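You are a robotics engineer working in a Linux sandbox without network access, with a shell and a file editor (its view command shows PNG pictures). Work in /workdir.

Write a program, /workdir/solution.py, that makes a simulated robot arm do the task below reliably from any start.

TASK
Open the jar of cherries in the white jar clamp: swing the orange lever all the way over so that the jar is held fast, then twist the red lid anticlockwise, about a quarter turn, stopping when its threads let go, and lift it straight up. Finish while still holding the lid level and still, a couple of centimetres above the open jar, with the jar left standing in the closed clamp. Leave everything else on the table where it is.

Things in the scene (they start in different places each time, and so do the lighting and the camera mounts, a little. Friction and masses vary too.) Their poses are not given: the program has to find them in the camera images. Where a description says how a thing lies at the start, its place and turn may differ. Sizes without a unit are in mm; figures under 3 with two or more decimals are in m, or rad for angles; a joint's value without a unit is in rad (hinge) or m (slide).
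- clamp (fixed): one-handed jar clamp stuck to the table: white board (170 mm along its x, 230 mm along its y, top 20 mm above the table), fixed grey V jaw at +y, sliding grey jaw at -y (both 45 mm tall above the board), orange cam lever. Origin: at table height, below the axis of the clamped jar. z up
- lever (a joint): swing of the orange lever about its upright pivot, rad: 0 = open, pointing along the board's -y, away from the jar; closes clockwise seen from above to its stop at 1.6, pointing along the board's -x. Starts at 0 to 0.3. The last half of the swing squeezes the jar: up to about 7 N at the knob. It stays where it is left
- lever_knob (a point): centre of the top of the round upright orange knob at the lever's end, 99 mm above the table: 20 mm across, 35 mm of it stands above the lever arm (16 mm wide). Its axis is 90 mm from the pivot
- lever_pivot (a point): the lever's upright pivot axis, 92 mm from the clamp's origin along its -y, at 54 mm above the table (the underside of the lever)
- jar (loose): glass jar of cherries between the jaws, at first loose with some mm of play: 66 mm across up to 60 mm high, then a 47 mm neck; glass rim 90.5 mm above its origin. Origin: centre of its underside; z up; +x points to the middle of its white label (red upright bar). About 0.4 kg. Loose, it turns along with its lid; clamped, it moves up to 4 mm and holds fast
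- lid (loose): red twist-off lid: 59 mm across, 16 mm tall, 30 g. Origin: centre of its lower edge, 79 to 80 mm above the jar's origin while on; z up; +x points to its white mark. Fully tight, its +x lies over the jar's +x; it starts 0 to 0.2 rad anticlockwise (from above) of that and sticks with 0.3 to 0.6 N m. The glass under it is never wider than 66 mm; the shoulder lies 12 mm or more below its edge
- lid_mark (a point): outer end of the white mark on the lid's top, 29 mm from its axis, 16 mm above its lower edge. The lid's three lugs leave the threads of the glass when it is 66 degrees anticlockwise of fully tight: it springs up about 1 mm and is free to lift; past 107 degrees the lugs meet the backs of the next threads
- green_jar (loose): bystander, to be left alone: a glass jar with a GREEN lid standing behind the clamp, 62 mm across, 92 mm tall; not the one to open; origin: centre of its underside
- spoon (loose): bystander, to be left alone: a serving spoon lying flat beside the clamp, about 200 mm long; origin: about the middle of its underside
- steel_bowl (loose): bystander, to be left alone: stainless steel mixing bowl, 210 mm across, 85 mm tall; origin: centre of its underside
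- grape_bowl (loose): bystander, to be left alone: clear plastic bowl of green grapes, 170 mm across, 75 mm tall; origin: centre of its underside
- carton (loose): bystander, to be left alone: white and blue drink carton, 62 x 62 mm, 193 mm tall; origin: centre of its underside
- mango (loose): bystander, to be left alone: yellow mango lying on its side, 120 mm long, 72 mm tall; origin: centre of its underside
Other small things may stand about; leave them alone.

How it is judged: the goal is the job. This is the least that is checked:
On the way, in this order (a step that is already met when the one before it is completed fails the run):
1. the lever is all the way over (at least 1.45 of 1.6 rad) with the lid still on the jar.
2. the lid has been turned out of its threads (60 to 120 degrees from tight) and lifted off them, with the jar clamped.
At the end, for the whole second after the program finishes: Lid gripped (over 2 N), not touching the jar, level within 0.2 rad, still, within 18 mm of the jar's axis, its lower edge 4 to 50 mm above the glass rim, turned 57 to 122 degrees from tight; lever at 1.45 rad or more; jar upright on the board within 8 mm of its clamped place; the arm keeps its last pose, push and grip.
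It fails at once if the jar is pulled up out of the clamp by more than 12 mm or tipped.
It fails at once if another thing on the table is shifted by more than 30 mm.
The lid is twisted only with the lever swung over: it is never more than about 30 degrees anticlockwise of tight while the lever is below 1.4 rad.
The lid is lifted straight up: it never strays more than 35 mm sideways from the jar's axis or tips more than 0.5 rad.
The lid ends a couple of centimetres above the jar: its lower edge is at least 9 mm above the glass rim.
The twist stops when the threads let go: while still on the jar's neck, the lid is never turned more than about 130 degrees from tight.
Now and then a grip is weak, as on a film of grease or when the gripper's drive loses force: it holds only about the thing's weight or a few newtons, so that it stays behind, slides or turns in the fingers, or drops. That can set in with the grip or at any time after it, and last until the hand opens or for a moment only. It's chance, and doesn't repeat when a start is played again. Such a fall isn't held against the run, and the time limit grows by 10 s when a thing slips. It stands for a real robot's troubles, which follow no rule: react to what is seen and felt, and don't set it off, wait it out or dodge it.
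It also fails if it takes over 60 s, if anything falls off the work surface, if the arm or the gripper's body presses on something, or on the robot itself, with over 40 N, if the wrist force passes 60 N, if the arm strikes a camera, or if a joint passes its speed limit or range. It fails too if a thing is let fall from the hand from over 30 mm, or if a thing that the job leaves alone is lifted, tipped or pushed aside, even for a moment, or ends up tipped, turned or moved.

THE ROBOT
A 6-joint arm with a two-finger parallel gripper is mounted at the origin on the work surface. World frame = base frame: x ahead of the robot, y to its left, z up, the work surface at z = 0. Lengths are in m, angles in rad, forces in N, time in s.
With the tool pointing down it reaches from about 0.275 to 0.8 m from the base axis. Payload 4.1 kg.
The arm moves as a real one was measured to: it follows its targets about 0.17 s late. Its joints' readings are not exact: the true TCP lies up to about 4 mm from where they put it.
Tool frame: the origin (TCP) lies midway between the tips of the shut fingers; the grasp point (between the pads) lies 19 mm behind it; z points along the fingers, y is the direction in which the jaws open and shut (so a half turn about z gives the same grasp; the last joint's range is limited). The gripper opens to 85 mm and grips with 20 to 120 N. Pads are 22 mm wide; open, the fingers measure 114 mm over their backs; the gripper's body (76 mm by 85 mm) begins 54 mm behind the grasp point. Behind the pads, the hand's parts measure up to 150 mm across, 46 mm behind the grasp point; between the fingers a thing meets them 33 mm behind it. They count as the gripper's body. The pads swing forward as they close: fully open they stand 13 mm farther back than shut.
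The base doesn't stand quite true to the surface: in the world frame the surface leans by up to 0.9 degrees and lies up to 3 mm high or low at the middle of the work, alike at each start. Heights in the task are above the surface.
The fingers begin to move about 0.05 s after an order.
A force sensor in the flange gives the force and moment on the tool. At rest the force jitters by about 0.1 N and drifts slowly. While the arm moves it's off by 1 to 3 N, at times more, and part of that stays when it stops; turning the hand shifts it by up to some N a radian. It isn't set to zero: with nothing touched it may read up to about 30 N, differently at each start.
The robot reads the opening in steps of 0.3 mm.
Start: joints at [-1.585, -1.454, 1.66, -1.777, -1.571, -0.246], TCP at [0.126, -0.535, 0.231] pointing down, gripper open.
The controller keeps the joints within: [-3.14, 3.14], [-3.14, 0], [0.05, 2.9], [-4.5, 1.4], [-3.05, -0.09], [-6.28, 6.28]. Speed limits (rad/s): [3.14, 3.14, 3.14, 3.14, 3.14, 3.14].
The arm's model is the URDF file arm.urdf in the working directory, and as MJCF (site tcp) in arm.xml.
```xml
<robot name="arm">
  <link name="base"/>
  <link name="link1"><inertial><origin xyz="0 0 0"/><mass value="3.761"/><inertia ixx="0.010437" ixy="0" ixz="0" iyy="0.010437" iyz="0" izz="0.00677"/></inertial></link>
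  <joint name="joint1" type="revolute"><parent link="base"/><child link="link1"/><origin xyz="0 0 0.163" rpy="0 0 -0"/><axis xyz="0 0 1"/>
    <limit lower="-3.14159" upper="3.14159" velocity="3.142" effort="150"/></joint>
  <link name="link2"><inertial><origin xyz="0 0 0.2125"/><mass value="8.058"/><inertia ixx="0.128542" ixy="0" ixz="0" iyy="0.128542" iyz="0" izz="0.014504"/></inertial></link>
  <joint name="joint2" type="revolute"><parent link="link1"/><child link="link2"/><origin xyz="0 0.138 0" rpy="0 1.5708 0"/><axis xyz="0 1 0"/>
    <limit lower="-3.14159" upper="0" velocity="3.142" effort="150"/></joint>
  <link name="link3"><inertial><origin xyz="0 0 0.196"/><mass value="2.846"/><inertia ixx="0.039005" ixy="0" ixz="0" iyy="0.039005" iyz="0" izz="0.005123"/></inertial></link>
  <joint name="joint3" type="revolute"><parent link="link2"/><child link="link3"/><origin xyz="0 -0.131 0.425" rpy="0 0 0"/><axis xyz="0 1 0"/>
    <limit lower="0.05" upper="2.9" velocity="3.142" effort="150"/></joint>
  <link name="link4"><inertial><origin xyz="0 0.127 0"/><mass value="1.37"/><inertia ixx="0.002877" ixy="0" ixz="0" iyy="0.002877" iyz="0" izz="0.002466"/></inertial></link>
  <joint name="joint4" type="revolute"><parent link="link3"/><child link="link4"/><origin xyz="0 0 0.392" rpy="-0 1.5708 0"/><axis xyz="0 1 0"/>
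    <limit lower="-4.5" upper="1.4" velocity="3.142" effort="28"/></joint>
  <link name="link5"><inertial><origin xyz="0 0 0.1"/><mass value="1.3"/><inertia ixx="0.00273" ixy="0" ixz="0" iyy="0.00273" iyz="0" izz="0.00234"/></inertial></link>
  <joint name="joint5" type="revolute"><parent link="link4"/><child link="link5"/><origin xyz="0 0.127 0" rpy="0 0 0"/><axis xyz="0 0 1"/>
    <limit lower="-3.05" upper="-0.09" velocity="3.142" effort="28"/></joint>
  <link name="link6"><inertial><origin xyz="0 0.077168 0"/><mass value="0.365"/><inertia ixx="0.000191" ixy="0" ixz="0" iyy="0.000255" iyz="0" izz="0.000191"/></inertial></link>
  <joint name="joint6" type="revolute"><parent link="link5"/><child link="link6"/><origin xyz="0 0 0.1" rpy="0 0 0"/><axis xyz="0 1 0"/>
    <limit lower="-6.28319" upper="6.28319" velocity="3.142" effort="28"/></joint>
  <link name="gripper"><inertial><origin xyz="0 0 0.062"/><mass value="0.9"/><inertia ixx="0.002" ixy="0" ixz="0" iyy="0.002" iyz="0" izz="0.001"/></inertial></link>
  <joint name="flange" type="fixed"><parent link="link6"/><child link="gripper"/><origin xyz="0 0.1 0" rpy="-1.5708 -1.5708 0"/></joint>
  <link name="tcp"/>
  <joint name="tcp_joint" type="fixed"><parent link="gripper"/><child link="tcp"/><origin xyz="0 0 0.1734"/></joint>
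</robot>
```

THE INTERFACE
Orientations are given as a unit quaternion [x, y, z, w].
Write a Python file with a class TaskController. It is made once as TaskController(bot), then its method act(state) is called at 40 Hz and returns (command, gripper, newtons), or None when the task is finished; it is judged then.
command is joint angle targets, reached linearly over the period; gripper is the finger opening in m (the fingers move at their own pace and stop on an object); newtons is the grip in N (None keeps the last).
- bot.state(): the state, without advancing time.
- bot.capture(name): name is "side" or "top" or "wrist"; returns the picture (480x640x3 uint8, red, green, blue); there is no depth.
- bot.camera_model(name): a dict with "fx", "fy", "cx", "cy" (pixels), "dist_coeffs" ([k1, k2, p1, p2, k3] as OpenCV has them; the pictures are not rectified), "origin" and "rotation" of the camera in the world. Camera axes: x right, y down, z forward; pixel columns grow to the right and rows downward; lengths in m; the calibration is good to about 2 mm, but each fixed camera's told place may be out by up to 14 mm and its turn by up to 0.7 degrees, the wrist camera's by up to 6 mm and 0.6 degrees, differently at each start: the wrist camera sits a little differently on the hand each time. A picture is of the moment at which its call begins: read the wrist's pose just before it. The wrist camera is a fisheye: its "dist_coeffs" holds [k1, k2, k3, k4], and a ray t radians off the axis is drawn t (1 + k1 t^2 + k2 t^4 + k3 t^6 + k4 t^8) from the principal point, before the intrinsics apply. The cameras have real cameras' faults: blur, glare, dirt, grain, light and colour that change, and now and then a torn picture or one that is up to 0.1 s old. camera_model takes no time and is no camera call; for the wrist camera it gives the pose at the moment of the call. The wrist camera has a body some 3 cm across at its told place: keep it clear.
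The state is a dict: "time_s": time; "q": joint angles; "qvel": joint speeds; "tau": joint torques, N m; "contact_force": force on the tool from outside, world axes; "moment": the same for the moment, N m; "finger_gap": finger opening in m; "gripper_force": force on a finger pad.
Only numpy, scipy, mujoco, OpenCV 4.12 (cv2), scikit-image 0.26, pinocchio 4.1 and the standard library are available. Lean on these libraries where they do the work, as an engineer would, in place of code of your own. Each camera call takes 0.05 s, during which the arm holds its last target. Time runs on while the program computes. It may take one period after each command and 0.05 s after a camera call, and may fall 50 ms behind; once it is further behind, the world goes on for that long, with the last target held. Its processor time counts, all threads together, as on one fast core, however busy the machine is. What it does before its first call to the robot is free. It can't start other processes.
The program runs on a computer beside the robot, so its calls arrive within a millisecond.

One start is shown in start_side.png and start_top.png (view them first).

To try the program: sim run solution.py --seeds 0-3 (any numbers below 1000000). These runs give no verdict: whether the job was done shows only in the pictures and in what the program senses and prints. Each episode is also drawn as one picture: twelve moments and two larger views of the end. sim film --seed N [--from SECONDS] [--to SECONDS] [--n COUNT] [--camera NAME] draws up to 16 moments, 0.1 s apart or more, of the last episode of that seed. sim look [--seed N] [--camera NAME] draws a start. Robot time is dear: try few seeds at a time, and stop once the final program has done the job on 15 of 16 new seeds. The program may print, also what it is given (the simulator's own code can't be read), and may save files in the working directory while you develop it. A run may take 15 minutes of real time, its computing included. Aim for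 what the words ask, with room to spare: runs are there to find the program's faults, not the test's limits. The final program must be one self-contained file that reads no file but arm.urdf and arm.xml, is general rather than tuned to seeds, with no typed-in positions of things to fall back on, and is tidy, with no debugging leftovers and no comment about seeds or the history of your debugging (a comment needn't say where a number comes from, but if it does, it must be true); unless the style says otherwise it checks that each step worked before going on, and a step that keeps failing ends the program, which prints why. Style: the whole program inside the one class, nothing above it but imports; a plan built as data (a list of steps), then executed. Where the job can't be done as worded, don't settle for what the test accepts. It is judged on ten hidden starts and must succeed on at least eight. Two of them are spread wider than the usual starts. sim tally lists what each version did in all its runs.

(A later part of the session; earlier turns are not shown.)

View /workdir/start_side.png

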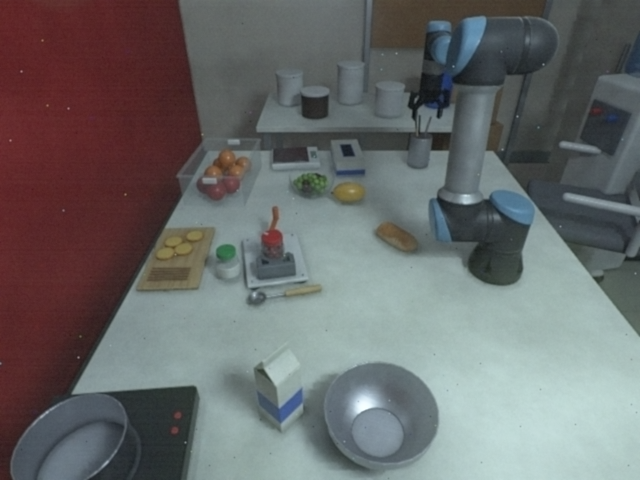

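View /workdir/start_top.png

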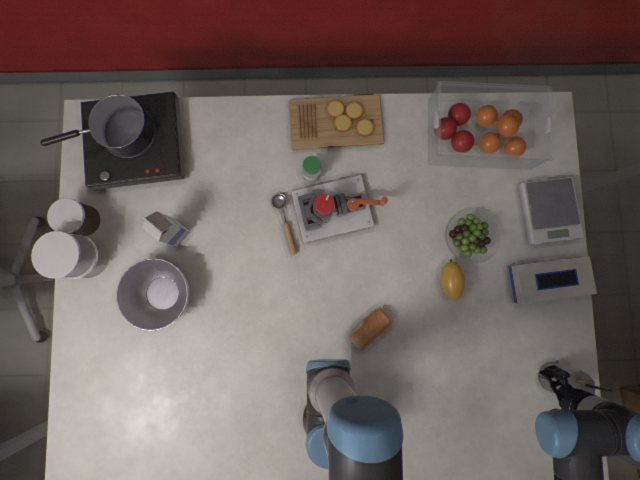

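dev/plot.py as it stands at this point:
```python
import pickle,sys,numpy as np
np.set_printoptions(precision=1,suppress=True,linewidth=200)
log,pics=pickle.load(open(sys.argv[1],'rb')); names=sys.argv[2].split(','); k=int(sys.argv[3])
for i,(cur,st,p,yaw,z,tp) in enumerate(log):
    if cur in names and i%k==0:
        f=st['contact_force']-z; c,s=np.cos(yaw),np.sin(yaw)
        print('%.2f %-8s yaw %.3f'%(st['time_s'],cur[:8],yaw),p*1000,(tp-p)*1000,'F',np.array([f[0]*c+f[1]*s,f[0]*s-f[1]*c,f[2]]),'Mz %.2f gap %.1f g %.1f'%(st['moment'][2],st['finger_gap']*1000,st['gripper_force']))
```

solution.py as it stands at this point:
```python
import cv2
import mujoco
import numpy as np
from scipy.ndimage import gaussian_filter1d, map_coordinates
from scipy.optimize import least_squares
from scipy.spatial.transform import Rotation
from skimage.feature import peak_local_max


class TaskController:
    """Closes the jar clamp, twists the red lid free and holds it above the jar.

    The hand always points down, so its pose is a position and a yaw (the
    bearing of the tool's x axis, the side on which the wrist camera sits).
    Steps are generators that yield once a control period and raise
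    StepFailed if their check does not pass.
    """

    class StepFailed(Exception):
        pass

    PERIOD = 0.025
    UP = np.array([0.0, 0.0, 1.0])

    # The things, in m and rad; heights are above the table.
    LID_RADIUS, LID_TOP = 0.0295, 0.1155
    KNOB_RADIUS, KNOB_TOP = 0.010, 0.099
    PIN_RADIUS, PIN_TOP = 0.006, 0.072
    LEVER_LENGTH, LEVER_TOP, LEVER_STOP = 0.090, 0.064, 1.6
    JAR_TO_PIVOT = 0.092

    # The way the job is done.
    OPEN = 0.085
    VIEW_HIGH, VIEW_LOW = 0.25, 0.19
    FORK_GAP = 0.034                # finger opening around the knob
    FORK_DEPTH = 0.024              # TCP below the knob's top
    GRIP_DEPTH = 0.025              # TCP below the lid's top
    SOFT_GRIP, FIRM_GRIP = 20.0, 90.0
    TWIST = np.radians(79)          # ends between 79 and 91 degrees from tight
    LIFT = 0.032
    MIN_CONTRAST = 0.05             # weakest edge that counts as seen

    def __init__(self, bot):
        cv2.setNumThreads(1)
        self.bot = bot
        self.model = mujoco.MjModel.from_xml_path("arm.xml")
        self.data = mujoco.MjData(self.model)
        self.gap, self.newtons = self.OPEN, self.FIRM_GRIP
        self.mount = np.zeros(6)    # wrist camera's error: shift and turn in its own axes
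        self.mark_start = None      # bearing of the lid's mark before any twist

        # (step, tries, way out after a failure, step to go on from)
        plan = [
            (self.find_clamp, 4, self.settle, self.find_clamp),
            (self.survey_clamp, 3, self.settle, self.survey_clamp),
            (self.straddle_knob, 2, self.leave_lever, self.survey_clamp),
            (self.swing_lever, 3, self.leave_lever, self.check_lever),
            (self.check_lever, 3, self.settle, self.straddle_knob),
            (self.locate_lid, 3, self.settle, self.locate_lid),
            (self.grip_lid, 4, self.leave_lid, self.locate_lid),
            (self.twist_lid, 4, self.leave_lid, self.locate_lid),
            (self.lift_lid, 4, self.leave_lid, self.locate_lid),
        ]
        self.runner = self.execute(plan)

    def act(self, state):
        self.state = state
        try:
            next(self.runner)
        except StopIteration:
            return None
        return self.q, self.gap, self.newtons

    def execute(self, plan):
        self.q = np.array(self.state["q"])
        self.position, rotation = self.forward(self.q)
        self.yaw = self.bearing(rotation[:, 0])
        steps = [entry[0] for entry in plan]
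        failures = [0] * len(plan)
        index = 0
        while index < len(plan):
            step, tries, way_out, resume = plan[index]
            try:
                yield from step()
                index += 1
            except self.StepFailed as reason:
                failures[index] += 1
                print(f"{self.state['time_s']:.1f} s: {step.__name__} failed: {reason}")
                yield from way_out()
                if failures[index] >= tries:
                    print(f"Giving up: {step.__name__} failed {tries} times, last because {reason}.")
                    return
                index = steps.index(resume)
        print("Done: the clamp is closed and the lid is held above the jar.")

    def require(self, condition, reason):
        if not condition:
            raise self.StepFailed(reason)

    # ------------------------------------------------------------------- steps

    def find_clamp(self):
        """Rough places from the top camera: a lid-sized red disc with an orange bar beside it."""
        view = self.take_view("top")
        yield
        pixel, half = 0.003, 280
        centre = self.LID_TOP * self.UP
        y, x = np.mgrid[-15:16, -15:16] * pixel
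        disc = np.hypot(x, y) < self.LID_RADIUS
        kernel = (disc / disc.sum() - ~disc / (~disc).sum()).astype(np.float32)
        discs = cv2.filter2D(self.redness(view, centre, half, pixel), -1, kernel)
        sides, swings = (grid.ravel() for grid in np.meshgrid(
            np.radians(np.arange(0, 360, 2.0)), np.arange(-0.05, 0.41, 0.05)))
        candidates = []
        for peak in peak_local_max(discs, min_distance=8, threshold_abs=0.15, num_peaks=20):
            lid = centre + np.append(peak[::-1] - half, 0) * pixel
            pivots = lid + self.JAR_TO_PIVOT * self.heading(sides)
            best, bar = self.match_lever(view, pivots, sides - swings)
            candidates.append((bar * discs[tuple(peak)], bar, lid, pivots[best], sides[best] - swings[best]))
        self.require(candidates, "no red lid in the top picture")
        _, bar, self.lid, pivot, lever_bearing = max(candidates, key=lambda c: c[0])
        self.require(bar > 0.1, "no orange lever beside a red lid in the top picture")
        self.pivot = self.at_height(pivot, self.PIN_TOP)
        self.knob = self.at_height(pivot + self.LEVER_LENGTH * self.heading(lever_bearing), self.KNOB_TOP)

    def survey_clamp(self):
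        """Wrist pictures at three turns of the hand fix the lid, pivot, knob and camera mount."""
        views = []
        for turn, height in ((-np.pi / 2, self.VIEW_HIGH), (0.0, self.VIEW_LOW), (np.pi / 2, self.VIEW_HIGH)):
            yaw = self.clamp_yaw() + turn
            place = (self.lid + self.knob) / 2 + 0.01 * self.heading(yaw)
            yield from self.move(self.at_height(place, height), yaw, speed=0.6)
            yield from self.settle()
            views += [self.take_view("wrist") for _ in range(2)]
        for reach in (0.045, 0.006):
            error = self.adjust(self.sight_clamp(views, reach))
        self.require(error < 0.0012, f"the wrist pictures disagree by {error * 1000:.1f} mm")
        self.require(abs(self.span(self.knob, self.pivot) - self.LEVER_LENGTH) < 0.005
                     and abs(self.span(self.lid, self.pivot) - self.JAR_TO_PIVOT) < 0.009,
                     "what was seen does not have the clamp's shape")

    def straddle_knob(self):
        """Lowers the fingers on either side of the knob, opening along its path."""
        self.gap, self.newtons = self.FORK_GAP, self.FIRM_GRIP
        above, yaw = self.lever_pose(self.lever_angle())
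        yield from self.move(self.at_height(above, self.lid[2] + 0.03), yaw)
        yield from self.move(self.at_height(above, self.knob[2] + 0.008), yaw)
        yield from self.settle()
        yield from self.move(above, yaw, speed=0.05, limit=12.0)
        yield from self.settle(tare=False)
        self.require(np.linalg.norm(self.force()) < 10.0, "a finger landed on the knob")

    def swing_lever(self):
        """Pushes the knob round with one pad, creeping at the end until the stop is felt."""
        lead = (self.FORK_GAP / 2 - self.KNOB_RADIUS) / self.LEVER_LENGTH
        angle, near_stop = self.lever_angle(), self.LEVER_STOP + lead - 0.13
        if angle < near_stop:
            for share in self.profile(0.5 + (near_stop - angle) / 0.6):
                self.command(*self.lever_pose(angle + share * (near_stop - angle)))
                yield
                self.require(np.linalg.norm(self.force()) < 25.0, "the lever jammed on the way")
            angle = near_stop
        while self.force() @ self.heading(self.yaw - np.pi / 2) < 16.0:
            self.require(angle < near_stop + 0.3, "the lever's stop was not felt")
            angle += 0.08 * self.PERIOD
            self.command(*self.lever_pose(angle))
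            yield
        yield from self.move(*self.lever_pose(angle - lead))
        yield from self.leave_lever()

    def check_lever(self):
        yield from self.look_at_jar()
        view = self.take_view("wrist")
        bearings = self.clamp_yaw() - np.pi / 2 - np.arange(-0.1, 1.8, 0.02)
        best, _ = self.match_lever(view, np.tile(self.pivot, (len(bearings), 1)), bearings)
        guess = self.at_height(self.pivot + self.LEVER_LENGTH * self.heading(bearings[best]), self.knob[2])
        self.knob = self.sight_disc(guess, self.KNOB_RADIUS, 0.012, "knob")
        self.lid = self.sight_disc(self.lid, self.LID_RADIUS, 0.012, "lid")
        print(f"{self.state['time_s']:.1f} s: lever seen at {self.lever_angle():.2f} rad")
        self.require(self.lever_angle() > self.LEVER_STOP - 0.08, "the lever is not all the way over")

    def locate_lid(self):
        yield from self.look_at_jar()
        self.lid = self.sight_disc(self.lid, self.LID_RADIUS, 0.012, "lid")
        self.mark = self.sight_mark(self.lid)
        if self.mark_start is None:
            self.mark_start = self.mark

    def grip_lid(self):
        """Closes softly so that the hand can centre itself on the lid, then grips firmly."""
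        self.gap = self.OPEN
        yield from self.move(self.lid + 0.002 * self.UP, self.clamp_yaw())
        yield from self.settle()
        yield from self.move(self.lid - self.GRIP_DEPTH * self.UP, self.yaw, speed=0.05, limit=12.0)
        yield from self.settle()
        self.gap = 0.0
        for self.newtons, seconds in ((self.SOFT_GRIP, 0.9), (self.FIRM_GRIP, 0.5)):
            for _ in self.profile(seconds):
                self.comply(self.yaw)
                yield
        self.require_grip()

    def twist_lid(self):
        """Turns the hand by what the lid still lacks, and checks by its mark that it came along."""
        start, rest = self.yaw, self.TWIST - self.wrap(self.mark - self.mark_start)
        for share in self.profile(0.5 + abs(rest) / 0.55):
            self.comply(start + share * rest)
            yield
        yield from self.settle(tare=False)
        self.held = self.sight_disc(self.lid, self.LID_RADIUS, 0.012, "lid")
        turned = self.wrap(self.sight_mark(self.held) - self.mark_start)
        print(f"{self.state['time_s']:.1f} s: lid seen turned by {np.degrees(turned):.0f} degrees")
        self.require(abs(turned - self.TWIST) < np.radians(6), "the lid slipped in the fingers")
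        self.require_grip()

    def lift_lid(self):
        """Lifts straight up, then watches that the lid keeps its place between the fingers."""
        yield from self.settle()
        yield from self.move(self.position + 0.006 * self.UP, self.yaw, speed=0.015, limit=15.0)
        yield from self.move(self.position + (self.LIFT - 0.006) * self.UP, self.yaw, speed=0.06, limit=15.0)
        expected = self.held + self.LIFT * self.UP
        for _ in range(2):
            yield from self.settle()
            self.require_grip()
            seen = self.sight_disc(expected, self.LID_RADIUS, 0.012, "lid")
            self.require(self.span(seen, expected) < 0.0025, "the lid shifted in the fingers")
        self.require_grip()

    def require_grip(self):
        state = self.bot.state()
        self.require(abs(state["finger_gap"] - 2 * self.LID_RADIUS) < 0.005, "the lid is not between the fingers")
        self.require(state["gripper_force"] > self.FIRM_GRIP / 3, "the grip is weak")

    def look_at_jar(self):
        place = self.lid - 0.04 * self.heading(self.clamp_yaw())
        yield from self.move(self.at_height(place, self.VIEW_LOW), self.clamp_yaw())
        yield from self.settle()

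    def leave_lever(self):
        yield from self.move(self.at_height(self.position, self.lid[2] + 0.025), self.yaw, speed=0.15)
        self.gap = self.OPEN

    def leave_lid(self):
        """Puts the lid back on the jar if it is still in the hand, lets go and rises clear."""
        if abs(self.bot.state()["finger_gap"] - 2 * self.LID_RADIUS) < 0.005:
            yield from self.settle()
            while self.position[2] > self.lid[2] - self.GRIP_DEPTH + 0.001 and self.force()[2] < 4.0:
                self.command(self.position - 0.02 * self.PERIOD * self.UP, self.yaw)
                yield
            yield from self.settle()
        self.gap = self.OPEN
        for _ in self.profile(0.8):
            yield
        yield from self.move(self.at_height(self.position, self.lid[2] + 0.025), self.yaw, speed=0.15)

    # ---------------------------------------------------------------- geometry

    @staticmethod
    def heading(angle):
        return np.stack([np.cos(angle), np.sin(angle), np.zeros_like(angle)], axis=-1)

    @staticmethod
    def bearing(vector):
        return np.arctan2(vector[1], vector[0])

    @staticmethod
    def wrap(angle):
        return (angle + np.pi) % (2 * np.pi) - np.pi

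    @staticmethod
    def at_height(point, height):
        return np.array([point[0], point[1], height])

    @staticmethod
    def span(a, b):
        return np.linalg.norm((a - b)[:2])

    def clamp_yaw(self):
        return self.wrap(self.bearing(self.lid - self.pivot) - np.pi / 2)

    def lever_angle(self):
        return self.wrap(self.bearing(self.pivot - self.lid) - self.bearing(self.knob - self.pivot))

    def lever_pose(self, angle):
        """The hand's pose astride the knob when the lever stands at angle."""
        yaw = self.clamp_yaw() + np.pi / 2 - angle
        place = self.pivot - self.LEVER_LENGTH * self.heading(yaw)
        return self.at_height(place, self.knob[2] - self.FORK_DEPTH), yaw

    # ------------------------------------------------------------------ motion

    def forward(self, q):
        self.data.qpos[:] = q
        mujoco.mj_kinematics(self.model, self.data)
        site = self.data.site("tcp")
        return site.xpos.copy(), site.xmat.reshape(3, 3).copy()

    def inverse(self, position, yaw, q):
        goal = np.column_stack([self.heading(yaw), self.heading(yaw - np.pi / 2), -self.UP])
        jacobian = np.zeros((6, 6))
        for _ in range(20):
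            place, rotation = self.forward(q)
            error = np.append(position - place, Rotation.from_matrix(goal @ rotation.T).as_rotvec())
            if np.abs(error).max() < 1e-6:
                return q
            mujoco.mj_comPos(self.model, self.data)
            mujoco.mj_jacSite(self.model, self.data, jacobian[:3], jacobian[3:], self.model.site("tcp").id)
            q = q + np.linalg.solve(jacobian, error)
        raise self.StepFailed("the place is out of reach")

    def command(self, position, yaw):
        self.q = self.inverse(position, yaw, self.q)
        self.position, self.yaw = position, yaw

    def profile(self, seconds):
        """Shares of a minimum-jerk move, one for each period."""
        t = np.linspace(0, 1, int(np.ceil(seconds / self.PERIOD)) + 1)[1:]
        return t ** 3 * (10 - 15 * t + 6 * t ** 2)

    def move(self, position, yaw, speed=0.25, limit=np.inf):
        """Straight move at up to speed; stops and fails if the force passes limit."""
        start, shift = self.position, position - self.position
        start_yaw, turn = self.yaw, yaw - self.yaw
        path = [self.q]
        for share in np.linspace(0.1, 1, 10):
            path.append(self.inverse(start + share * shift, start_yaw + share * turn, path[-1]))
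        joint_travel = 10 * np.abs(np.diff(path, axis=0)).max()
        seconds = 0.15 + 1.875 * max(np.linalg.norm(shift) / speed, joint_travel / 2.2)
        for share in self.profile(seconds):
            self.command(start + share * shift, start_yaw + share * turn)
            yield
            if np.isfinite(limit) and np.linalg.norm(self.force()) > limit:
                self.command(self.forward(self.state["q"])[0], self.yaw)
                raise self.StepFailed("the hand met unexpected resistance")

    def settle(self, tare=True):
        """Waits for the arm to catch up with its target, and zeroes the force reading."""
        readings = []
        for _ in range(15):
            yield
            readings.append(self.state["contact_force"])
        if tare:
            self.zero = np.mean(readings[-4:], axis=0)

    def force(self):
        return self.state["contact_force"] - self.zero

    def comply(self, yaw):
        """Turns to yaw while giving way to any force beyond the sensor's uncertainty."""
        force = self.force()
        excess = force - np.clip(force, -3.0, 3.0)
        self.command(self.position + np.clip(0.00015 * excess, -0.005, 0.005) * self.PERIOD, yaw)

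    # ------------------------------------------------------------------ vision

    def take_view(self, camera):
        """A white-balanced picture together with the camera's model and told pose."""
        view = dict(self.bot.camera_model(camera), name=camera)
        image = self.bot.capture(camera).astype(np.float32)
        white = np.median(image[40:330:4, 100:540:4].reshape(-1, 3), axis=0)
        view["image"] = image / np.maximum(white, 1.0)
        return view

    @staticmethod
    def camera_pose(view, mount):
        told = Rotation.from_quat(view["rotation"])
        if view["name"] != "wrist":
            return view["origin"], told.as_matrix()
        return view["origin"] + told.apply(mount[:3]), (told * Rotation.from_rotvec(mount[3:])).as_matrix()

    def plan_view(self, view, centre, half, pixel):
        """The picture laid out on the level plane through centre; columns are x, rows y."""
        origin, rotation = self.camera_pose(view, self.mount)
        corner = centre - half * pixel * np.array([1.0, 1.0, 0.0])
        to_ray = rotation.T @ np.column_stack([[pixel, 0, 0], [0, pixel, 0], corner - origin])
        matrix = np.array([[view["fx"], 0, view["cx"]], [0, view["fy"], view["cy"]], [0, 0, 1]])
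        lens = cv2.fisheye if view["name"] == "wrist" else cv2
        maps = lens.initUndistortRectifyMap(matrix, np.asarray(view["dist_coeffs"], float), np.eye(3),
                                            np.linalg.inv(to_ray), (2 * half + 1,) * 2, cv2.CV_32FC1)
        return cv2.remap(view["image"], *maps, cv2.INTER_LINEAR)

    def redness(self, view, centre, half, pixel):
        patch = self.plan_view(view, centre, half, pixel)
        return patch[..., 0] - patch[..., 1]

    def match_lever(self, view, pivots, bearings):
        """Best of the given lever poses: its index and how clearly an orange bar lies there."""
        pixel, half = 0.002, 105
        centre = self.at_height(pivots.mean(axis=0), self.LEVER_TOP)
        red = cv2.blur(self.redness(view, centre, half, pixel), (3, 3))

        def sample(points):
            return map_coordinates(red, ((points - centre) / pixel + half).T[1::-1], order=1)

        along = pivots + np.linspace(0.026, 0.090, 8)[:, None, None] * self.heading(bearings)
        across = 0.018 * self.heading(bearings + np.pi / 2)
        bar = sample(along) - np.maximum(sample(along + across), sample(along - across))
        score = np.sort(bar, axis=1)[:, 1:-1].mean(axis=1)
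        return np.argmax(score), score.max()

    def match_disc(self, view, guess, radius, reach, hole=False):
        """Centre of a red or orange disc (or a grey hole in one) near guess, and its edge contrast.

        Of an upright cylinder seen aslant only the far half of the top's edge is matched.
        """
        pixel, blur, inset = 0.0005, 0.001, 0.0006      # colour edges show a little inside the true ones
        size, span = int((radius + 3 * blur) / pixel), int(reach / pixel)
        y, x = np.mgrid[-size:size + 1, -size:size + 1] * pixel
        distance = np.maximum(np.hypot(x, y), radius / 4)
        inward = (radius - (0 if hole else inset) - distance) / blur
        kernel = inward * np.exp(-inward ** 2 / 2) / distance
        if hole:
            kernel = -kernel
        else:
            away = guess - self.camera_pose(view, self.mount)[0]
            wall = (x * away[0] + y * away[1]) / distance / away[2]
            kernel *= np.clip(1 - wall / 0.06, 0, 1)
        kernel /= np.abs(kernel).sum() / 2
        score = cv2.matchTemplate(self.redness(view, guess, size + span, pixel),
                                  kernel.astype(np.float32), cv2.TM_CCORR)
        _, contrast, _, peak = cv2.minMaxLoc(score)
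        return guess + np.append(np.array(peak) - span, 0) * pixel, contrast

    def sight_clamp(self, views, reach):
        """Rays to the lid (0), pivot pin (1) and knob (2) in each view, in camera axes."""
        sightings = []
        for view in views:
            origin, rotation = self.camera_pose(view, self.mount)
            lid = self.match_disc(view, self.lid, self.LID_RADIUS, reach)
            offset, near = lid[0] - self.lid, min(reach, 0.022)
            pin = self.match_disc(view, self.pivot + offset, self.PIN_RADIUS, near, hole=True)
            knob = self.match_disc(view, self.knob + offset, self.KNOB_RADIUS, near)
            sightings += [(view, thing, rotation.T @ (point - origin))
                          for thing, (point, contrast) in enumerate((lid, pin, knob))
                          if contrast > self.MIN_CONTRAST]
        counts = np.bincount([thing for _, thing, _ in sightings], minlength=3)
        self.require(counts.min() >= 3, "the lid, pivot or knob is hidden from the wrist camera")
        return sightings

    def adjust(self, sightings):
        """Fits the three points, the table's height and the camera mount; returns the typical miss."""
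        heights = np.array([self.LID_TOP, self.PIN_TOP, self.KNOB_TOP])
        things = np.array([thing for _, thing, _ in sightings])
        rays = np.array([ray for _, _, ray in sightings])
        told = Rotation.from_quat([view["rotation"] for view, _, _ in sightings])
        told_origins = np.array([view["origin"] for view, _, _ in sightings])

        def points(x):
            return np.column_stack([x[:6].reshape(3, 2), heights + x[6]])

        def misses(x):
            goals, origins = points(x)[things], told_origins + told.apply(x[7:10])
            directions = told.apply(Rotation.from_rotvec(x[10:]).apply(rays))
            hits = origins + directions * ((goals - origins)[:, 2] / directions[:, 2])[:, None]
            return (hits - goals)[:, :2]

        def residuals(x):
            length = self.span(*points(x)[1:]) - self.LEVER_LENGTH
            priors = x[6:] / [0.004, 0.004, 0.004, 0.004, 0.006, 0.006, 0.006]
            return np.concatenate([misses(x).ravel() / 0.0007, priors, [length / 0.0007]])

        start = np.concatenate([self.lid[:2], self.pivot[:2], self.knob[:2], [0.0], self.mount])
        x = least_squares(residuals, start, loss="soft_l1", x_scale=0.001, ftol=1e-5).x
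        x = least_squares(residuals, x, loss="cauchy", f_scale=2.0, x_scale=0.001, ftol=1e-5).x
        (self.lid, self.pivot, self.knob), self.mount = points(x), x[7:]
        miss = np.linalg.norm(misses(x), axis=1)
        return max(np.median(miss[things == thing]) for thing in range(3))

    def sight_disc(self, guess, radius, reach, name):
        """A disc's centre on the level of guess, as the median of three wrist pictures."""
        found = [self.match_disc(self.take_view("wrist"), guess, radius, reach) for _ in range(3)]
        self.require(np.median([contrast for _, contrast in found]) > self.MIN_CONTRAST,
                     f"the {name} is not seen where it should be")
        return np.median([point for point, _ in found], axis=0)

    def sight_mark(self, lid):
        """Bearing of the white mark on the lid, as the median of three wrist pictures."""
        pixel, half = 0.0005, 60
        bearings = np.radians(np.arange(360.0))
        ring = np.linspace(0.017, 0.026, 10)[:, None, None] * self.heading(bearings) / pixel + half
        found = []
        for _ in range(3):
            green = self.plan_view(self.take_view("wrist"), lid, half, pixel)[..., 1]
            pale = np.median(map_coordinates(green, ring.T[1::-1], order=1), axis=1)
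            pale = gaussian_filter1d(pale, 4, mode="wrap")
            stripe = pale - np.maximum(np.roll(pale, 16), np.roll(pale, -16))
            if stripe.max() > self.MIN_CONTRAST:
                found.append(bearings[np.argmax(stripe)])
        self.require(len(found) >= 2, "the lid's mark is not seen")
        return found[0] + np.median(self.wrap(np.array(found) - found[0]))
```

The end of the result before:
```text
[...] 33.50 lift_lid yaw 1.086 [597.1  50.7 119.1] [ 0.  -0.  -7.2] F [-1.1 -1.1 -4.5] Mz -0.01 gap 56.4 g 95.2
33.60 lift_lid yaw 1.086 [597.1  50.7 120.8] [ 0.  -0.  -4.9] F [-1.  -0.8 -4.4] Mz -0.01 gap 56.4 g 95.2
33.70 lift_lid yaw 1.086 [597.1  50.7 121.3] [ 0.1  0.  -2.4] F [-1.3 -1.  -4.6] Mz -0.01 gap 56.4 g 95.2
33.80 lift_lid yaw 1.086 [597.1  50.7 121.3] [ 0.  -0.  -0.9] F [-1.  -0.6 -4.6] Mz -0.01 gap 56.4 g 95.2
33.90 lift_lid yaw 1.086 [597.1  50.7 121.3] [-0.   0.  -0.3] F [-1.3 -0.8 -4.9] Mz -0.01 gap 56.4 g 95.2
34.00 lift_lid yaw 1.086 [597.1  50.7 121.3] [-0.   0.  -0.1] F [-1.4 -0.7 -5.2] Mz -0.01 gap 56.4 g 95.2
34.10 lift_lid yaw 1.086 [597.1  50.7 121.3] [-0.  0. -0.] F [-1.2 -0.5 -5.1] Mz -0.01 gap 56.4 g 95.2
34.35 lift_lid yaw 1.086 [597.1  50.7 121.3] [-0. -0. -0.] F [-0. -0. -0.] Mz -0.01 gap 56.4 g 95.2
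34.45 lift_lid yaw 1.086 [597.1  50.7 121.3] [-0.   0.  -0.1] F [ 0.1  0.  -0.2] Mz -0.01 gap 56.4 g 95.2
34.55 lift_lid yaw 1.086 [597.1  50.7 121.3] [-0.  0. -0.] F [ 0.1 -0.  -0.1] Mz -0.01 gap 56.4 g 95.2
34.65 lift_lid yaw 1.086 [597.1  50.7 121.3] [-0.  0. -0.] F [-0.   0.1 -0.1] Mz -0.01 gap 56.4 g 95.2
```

```bash
cd /workdir; python3 dev/plot.py data/run_1799218291024.pk twist_lid 1 | sed -n 6,20p; cat > dev/s.py <<'E'
import sys; sys.path.insert(0,'.')
import numpy as np,pickle,glob,cv2
from solution import TaskController as T
np.set_printoptions(precision=1,suppress=True,linewidth=200)
for f in sys.argv[1:]:
    log,pics=pickle.load(open(f,'rb'))
    c=T(None); c.state={}
    V=[(cur,dict(v,image=v['image'].astype(np.float32))) for t,cur,v,m in pics]
    c.take_view=lambda n:V[0][1]
    list(c.find_clamp())
    S=[v for cur,v in V if cur=='survey_clamp'][:6]
    for reach in (.045,.006,.006):
        e=c.adjust(c.sight_clamp(S,reach)); print('err %.2f'%(e*1000),c.lid*1000,c.mount*1000,c.span(c.knob,c.pivot),c.span(c.lid,c.pivot))
    for v in S[::2]:
        print([ (((r:=c.match_disc(v,p,R,.006,h))[0]-p)[:2]*1000,round(r[1],2)) for p,R,h in[(c.lid,.0295,0),(c.pivot,.006,1),(c.knob,.01,0)]])
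E
python3 dev/s.py data/run_1799218291024.pk
```

```text
27.90 twist_li yaw -0.291 [597.1  50.7  88.6] [ 0.1 -0.   0.3] F [-1.9  0.9  4.6] Mz -0.01 gap 56.4 g 94.1
27.93 twist_li yaw -0.290 [597.1  50.7  88.6] [ 0.1 -0.   0.3] F [-1.9  0.8  4.4] Mz -0.01 gap 56.4 g 94.2
27.95 twist_li yaw -0.289 [597.1  50.7  88.6] [ 0.2 -0.1  0.3] F [-2.1  0.7  4.6] Mz -0.02 gap 56.4 g 94.2
27.98 twist_li yaw -0.287 [597.1  50.7  88.6] [ 0.1 -0.1  0.3] F [-1.7  0.6  4.5] Mz -0.01 gap 56.4 g 94.2
28.00 twist_li yaw -0.286 [597.1  50.7  88.6] [ 0.1 -0.1  0.3] F [-1.7  0.6  4.3] Mz -0.02 gap 56.4 g 94.2
28.02 twist_li yaw -0.283 [597.1  50.7  88.6] [ 0.1 -0.   0.3] F [-1.7  0.5  4.4] Mz -0.03 gap 56.4 g 94.2
28.05 twist_li yaw -0.281 [597.1  50.7  88.6] [ 0.1 -0.   0.3] F [-2.   0.7  4. ] Mz -0.04 gap 56.4 g 94.2
28.07 twist_li yaw -0.278 [597.1  50.7  88.6] [ 0.1 -0.1  0.3] F [-1.6  0.4  4.2] Mz -0.06 gap 56.4 g 94.2
28.10 twist_li yaw -0.275 [597.1  50.7  88.6] [ 0.1 -0.1  0.3] F [-1.6  0.5  4.3] Mz -0.08 gap 56.4 g 94.2
28.12 twist_li yaw -0.271 [597.1  50.7  88.6] [ 0.1 -0.1  0.3] F [-1.5  0.3  4. ] Mz -0.07 gap 56.4 g 94.3
28.15 twist_li yaw -0.267 [597.1  50.7  88.6] [ 0.1 -0.1  0.3] F [-1.2  0.3  3.9] Mz -0.08 gap 56.4 g 94.3
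28.18 twist_li yaw -0.262 [597.1  50.7  88.6] [ 0.1 -0.   0.3] F [-0.9  0.2  3.7] Mz -0.08 gap 56.4 g 94.3
28.20 twist_li yaw -0.257 [597.1  50.7  88.6] [ 0.2 -0.1  0.3] F [-1.   0.2  4. ] Mz -0.09 gap 56.4 g 94.3
28.23 twist_li yaw -0.251 [597.1  50.7  88.6] [ 0.2 -0.   0.3] F [-0.7  0.2  4. ] Mz -0.10 gap 56.4 g 94.3
28.25 twist_li yaw -0.245 [597.1  50.7  88.6] [ 0.2 -0.   0.3] F [-0.5  0.4  3.5] Mz -0.10 gap 56.4 g 94.3
err 0.32 [598.   49.6 112.5] [-1.1 -0.9 -3.8  2.3 -4.8 -1.3] 0.08953390055176133 0.09047225426357114
err 0.71 [598.1  49.7 113.3] [-2.  -1.5 -3.   0.1 -1.4 -0.2] 0.08930205729668447 0.09029719745260552
err 0.61 [598.1  49.6 113.4] [-2.1 -1.4 -2.9  0.3 -1.   0. ] 0.0893107315847891 0.0901940293004268
[(array([0. , 0.5]), 0.15), (array([-0.5, -0.5]), 0.14), (array([0., 0.]), 0.17)]
[(array([0., 0.]), 0.24), (array([ 0.5, -0.5]), 0.19), (array([0., 0.]), 0.21)]
[(array([ 0. , -0.5]), 0.24), (array([0., 0.]), 0.15), (array([0., 0.]), 0.17)]
```

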